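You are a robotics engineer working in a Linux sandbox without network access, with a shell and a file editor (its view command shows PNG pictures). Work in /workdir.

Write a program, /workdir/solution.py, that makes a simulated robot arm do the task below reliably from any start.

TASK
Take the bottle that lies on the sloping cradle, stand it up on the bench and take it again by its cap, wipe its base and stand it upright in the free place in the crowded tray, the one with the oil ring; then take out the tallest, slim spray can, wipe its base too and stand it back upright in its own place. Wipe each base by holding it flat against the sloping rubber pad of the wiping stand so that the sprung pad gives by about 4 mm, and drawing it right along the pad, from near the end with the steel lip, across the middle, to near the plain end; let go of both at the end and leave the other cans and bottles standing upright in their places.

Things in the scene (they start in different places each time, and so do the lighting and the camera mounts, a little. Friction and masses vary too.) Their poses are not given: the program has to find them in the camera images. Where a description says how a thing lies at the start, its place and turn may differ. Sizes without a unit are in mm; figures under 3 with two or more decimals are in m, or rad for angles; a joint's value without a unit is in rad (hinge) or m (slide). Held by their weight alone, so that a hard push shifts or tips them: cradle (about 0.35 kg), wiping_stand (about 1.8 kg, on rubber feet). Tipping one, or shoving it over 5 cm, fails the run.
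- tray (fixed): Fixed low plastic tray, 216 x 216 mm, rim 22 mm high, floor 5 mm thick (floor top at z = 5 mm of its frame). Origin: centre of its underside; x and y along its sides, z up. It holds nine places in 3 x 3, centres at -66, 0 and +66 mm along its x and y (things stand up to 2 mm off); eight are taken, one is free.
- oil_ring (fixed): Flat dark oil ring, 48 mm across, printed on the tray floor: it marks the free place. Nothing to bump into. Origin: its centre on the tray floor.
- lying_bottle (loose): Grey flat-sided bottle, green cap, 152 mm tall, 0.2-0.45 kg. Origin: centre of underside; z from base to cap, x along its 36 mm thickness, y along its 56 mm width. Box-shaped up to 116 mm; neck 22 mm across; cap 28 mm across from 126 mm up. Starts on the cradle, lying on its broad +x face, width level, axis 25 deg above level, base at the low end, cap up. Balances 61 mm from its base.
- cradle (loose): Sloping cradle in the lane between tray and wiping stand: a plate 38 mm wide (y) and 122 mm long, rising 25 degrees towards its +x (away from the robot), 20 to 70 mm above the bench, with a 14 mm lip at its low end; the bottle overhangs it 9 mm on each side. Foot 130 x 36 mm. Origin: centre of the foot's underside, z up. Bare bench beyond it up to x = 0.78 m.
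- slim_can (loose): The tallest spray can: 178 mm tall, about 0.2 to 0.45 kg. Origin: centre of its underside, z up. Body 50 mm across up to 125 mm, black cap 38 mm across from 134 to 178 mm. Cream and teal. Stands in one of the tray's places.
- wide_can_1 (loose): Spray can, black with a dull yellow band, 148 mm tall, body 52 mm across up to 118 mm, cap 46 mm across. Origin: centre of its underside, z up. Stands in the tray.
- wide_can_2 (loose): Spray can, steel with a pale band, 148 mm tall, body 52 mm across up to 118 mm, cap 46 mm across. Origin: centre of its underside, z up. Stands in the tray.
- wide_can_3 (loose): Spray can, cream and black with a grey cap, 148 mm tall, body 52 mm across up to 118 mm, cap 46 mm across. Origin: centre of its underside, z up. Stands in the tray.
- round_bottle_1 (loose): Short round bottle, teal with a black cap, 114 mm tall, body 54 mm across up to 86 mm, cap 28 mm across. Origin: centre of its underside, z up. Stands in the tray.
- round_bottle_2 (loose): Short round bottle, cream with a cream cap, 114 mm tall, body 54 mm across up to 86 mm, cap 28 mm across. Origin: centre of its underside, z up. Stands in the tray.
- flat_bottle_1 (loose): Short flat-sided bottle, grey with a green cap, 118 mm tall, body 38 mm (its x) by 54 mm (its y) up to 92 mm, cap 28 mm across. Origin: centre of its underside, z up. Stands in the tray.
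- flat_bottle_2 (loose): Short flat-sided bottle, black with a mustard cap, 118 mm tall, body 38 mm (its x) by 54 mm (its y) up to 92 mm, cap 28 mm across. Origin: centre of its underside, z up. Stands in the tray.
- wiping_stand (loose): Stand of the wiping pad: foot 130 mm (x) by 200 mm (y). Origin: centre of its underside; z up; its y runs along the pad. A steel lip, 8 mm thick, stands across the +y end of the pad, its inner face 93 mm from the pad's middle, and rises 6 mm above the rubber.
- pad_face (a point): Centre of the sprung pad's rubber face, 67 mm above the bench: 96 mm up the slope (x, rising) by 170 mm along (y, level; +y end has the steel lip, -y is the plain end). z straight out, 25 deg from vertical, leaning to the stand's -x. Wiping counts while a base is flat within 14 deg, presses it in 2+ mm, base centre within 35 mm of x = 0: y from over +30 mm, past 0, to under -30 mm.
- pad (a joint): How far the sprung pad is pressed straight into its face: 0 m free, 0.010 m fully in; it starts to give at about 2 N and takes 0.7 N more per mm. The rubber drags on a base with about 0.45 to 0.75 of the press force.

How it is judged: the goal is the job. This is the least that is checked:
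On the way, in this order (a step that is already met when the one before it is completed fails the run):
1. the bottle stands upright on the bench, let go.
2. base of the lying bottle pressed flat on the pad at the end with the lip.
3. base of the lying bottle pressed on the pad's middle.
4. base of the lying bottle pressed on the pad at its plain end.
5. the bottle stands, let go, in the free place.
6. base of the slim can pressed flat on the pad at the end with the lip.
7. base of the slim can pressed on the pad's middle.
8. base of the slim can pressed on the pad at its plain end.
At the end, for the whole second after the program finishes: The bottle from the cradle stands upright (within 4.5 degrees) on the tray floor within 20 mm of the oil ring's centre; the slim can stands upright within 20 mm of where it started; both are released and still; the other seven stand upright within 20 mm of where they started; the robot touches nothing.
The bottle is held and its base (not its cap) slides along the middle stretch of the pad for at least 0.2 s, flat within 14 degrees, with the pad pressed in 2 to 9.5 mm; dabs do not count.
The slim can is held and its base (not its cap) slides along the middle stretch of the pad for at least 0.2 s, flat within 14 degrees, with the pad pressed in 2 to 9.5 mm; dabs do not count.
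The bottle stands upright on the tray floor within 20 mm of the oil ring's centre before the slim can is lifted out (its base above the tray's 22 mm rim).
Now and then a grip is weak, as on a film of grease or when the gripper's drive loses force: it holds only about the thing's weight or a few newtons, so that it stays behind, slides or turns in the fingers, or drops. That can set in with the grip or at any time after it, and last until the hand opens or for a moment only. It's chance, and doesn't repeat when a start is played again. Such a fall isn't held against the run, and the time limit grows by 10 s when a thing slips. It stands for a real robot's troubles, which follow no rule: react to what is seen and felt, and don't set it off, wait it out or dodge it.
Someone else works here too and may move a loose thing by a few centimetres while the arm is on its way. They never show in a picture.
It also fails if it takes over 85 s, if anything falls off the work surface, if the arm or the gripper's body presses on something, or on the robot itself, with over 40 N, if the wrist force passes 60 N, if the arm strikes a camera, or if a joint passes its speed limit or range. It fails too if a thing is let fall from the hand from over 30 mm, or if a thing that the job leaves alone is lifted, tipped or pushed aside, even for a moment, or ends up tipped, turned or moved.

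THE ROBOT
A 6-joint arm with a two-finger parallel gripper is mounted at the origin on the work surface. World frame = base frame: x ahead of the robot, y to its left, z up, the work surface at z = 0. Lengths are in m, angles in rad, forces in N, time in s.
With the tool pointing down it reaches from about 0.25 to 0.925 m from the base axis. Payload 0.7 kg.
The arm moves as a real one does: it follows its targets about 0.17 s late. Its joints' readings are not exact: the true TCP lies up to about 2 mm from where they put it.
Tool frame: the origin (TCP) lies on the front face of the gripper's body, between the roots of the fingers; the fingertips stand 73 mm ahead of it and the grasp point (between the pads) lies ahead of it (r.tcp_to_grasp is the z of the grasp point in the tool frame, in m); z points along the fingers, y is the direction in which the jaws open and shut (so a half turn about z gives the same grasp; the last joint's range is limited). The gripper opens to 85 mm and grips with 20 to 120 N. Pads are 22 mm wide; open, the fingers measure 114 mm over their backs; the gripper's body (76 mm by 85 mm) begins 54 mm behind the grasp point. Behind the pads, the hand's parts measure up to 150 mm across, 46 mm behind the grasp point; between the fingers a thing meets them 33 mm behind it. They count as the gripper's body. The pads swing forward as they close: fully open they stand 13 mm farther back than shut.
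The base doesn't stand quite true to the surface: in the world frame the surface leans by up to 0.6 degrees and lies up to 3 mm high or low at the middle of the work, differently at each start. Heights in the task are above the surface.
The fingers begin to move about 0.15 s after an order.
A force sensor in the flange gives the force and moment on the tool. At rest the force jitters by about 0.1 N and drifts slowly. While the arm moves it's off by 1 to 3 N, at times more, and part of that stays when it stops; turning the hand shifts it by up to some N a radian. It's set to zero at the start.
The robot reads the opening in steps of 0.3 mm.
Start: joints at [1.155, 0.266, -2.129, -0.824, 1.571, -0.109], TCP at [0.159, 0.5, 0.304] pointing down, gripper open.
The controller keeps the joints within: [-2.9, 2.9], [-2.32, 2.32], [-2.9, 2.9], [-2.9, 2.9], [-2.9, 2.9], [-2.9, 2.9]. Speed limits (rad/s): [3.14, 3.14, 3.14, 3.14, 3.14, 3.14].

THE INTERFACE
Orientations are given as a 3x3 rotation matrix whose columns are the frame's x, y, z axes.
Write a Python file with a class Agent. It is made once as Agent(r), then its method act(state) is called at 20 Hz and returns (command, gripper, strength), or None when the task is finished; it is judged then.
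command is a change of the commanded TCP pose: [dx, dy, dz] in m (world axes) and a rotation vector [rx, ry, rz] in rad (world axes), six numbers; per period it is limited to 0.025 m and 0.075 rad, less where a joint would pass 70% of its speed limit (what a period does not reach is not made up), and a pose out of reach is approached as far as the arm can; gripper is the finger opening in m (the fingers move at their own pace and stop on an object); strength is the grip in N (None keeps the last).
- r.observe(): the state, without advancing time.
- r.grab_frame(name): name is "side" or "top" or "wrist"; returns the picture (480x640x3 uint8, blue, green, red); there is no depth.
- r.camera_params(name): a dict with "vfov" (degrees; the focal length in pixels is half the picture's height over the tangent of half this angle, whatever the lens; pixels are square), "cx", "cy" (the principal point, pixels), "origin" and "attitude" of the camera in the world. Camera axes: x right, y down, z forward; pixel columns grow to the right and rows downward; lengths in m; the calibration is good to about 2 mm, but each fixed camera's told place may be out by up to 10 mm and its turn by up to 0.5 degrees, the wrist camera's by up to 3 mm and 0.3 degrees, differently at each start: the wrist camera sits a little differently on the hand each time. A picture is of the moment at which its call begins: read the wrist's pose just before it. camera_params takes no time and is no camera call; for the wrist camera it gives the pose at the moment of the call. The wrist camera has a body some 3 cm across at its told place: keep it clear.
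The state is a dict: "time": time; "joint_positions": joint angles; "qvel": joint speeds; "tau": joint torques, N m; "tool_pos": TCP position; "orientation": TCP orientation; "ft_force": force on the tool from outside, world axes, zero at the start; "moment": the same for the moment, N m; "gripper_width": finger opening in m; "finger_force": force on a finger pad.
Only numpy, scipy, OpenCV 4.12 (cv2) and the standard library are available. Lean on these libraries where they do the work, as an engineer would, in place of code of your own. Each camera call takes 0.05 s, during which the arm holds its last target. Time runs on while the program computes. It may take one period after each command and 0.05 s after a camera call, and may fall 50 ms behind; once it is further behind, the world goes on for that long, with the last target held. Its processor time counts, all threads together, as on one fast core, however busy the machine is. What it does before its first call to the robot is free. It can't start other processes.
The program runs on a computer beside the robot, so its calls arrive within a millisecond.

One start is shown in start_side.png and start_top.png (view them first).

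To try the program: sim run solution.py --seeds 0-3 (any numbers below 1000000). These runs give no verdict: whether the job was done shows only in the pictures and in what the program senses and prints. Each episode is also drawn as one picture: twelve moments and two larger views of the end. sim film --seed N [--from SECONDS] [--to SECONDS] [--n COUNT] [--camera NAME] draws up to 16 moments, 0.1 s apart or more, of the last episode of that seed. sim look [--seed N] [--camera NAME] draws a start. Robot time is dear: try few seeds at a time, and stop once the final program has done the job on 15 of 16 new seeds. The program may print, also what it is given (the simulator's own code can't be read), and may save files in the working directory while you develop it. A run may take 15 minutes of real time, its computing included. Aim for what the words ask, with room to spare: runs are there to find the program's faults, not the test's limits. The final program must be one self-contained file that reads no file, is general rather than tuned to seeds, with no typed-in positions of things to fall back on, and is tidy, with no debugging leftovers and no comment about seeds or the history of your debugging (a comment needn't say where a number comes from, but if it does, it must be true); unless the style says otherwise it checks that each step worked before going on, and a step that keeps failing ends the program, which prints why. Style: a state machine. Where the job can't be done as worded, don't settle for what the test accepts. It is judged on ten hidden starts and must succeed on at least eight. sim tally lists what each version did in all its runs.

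View /workdir/start_side.png

View /workdir/start_top.png

```bash
cd /workdir; ls -la; sim --help; nproc; python3 -V; python3 -c "import matplotlib; print(1)"
```

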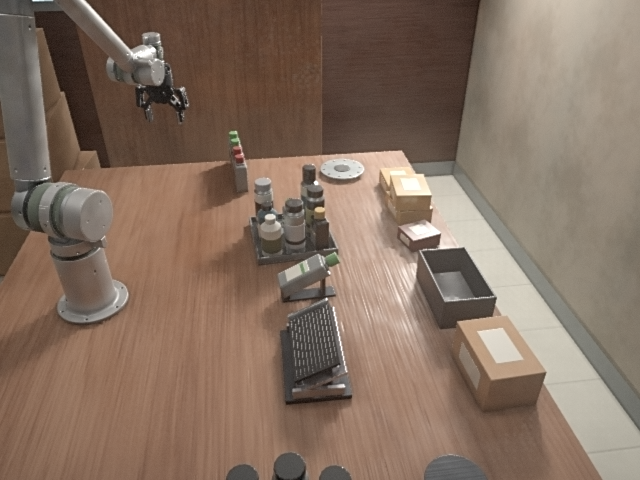

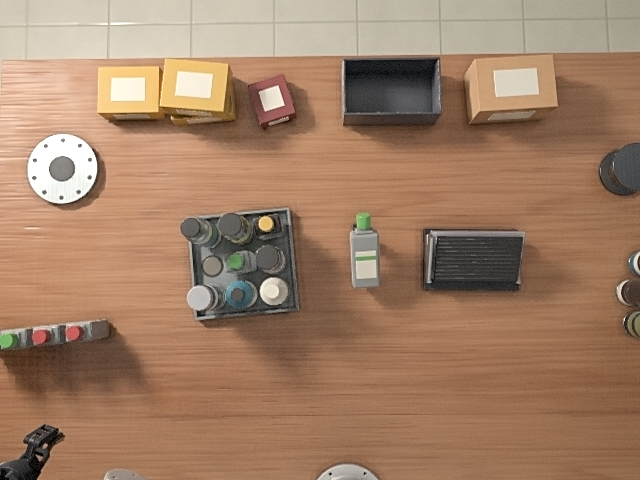

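```text
total 804
drwxr-xr-x  3 agent agent   4096 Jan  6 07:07 .
drwxr-xr-x 23 root  root    4096 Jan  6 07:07 ..
drwxr-xr-x  2 agent agent   4096 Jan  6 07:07 pics
-rw-r--r--  1 agent agent 394613 Jan  1  1970 start_side.png
-rw-r--r--  1 agent agent 411107 Jan  1  1970 start_top.png
usage: sim [-h] {run,look,film,tally} ...

positional arguments:
  {run,look,film,tally}

options:
  -h, --help            show this help message and exit
4
Python 3.13.15
Traceback (most recent call last):
  File "<string>", line 1, in <module>
    import matplotlib; print(1)
    ^^^^^^^^^^^^^^^^^
ModuleNotFoundError: No module named 'matplotlib'
```

```bash
cd /workdir; for c in run look film tally; do sim $c --help; done; ls pics; sim tally
```

```text
usage: sim run [-h] [--seeds SEEDS] [--film] program

positional arguments:
  program

options:
  -h, --help     show this help message and exit
  --seeds SEEDS
  --film
usage: sim look [-h] [--seed SEED] [--camera CAMERA]

options:
  -h, --help       show this help message and exit
  --seed SEED
  --camera CAMERA
usage: sim film [-h] [--seed SEED] [--from START] [--to STOP] [--n N]
                [--camera CAMERA]

options:
  -h, --help       show this help message and exit
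  --seed SEED
  --from START
  --to STOP
  --n N
  --camera CAMERA
usage: sim tally [-h] [program]

positional arguments:
  program

options:
  -h, --help  show this help message and exit
no runs yet
```

```bash
cd /workdir; for s in 0 1 2 3 4 5; do sim look --seed $s --camera top; done; sim look --seed 0 --camera wrist; sim look --seed 0 --camera side;  ls pics
```

```text
picture: /workdir/pics/look_1.png
picture: /workdir/pics/look_2.png
picture: /workdir/pics/look_3.png
picture: /workdir/pics/look_4.png
picture: /workdir/pics/look_5.png
picture: /workdir/pics/look_6.png
picture: /workdir/pics/look_7.png
picture: /workdir/pics/look_8.png
look_1.png
look_2.png
look_3.png
look_4.png
look_5.png
look_6.png
look_7.png
look_8.png
```

```bash
cd /workdir; python3 -c "
import cv2,numpy as np
I=[cv2.imread(f'pics/look_{i}.png') for i in range(1,9)]
print([i.shape for i in I])
cv2.imwrite('m.png',np.vstack([np.hstack(I[0:3]),np.hstack(I[3:6])]))
cv2.imwrite('m2.png',np.hstack(I[6:8]))
"
```

View /workdir/m.png

View /workdir/m2.png

```text
[(480, 640, 3), (480, 640, 3), (480, 640, 3), (480, 640, 3), (480, 640, 3), (480, 640, 3), (480, 640, 3), (480, 640, 3)]
```

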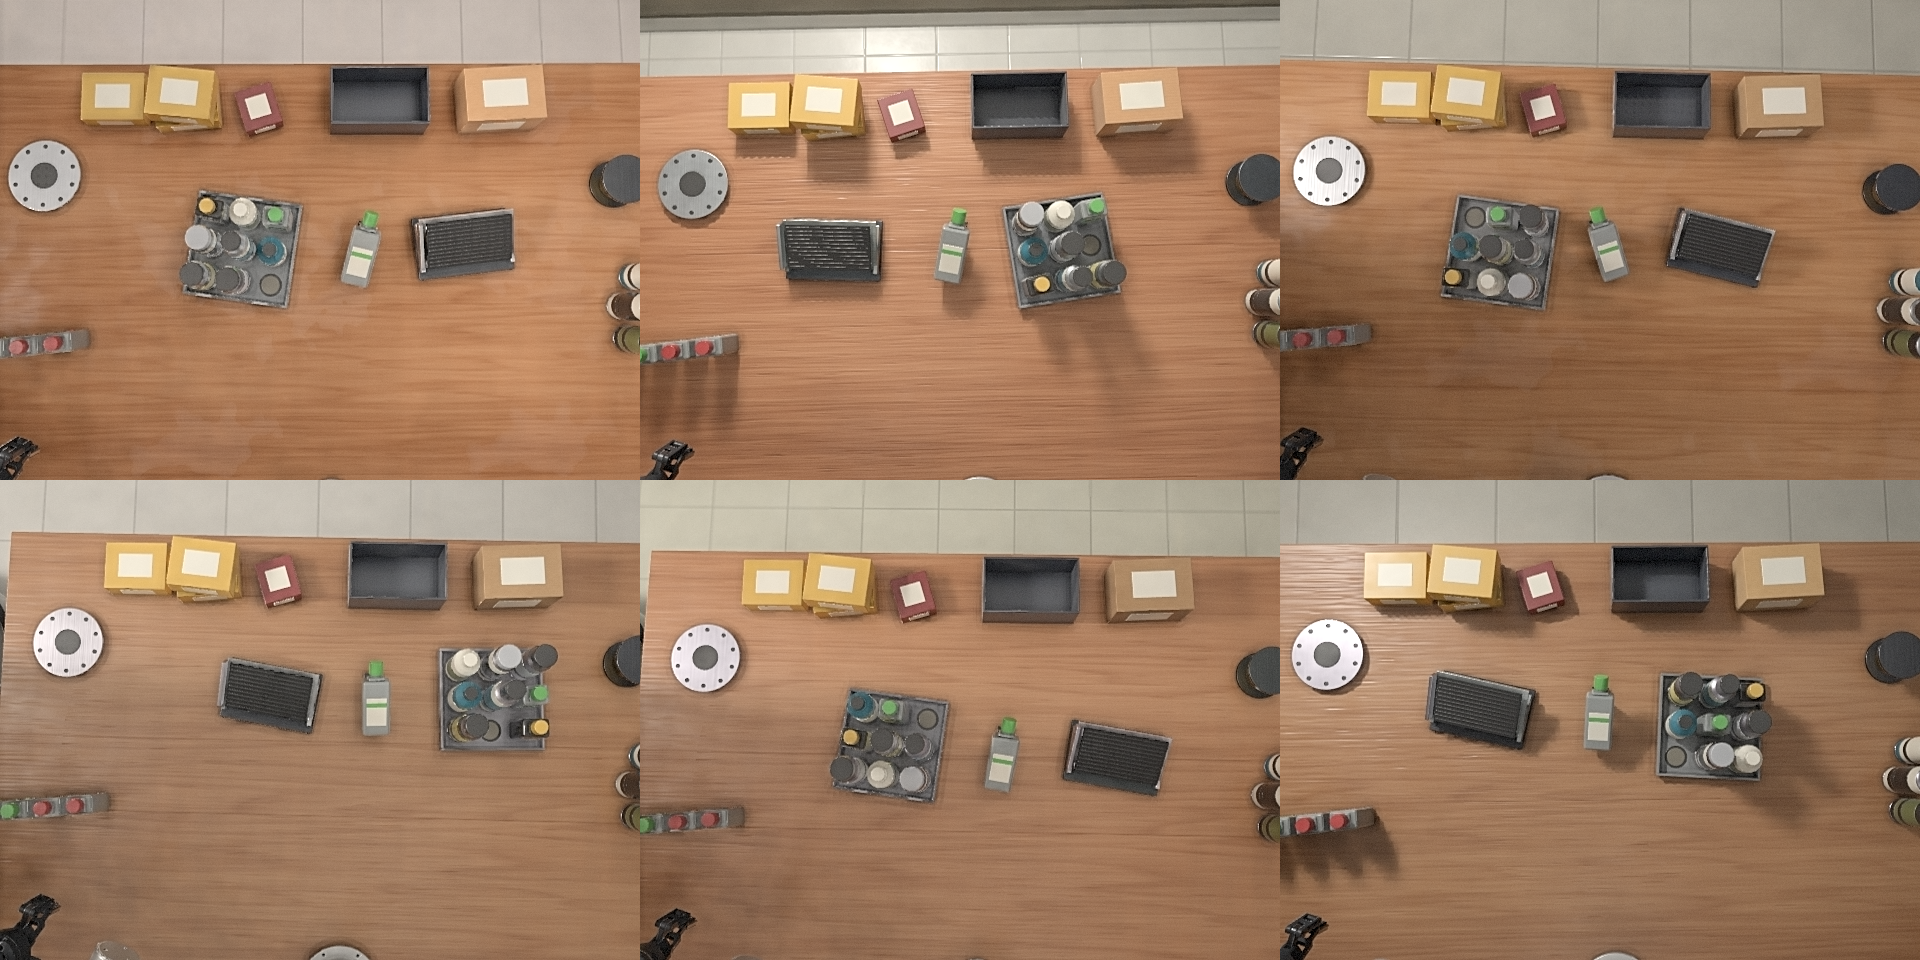

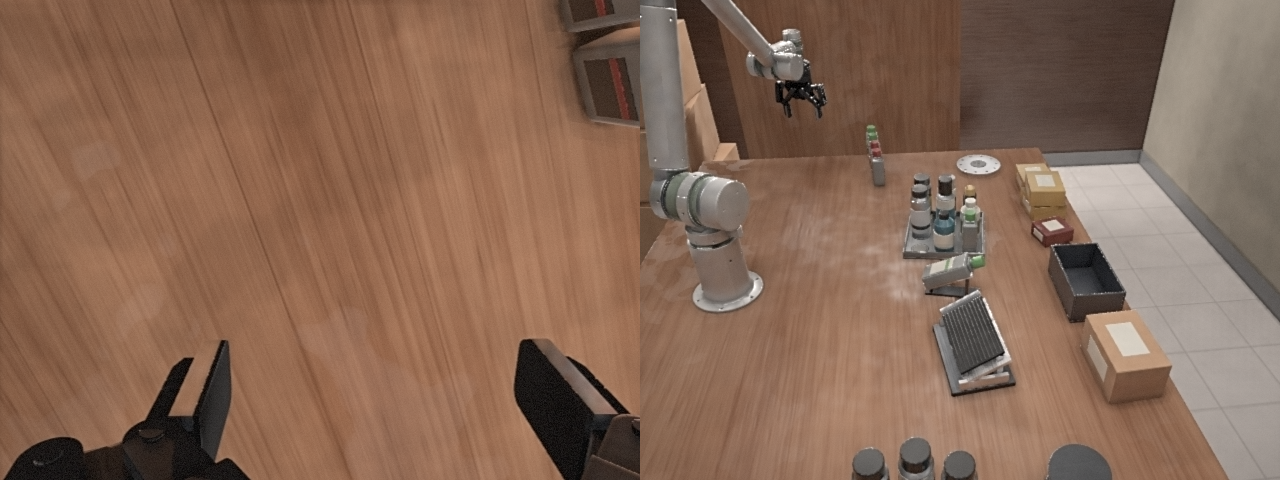

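```bash
cd /workdir; mkdir -p d; cat > p0.py <<'E'
import numpy as np, pickle, cv2, time
np.set_printoptions(precision=4,suppress=True)
class Agent:
    def __init__(s,r):
        s.r=r; s.k=0; s.log=[]
    def act(s,st):
        r=s.r
        if s.k==0:
            print(st, r.tcp_to_grasp)
            for n in ('top','side','wrist'): print(n,r.camera_params(n))
            c=r.camera_params('wrist'); R=np.array(st['orientation'])
            print(R.T@(np.array(c['origin'])-st['tool_pos'])); print(R.T@np.array(c['attitude']))
        s.log.append(st); s.k+=1
        if s.k>110:
            pickle.dump(s.log,open('d/kin.pkl','wb')); return None
        t=s.k*0.05
        c=np.array([0.006*np.sin(t*1.1),-0.006*np.sin(t*.9),0.004*np.sin(t*1.2),0.025*np.cos(2*t),0.025*np.cos(3.1*t),0.03*np.cos(1.5*t)])
        if s.k>95: c*=0
        s.log[-1]=dict(st,cmd=c)
        return c,0.085 if s.k<40 else 0.0,60
E
sim run p0.py --seeds 0
```

```text
seed 0: ran (6.8 s)
  peaks (forces smoothed over 0.04 s; joint_speed as a share of its limit): {'wrist_N': 0.95, 'joint_speed': 0.36}
  printed:
    {'time': 0.0, 'joint_positions': array([ 1.1549,  0.2662, -2.129 , -0.8231,  1.5708, -0.1091]), 'qvel': array([ 0.0004, -0.0003, -0.0009, -0.0006, -0.0007, -0.0001]), 'tau': array([  0.0251, -21.5955,   9.1207,  -2.5689,  -0.0114,   0.0242]), 'tool_pos': array([0.1585, 0.5003, 0.3034]), 'orientation': array([[ 0.302 ,  0.9533, -0.0005],
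           [ 0.9533, -0.302 , -0.0012],
           [-0.0013, -0.0001, -1.    ]]), 'ft_force': array([0., 0., 0.]), 'moment': array([-0.0001, -0.001 ,  0.0006]), 'finger_force': 0.0, 'gripper_width': 0.08549999999999999} 0.0539
    top {'vfov': 45.32482904713854, 'cx': 322.3552041050595, 'cy': 238.2090658156753, 'origin': array([0.4528, 0.0146, 1.209 ]), 'attitude': array([[-0.0102, -0.995 ,  0.0993],
           [-0.9999,  0.0105,  0.0028],
           [-0.0038, -0.0993, -0.9951]])}
    side {'vfov': 47.87791662843414, 'cx': 320.60443789683484, 'cy': 248.55761247862122, 'origin': array([ 0.4247, -1.0814,  0.8295]), 'attitude': array([[ 0.9925, -0.0663,  0.1031],
           [-0.1226, -0.5601,  0.8193],
           [ 0.0034, -0.8258, -0.564 ]])}
    wrist {'vfov': 52.15871378734488, 'cx': 318.8591997543176, 'cy': 242.50934689635008, 'origin': array([0.1676, 0.5788, 0.3737]), 'attitude': array([[ 0.9534, -0.2871, -0.0926],
           [-0.3016, -0.9076, -0.292 ],
           [-0.0002,  0.3063, -0.9519]])}
    [ 0.0776 -0.015  -0.0704]
    [[ 0.0004 -0.9523 -0.3051]
     [ 1.      0.0004  0.0001]
     [ 0.     -0.3051  0.9523]]
seed 0 drawn, picture: /workdir/pics/film_1_0.png
1 run
```

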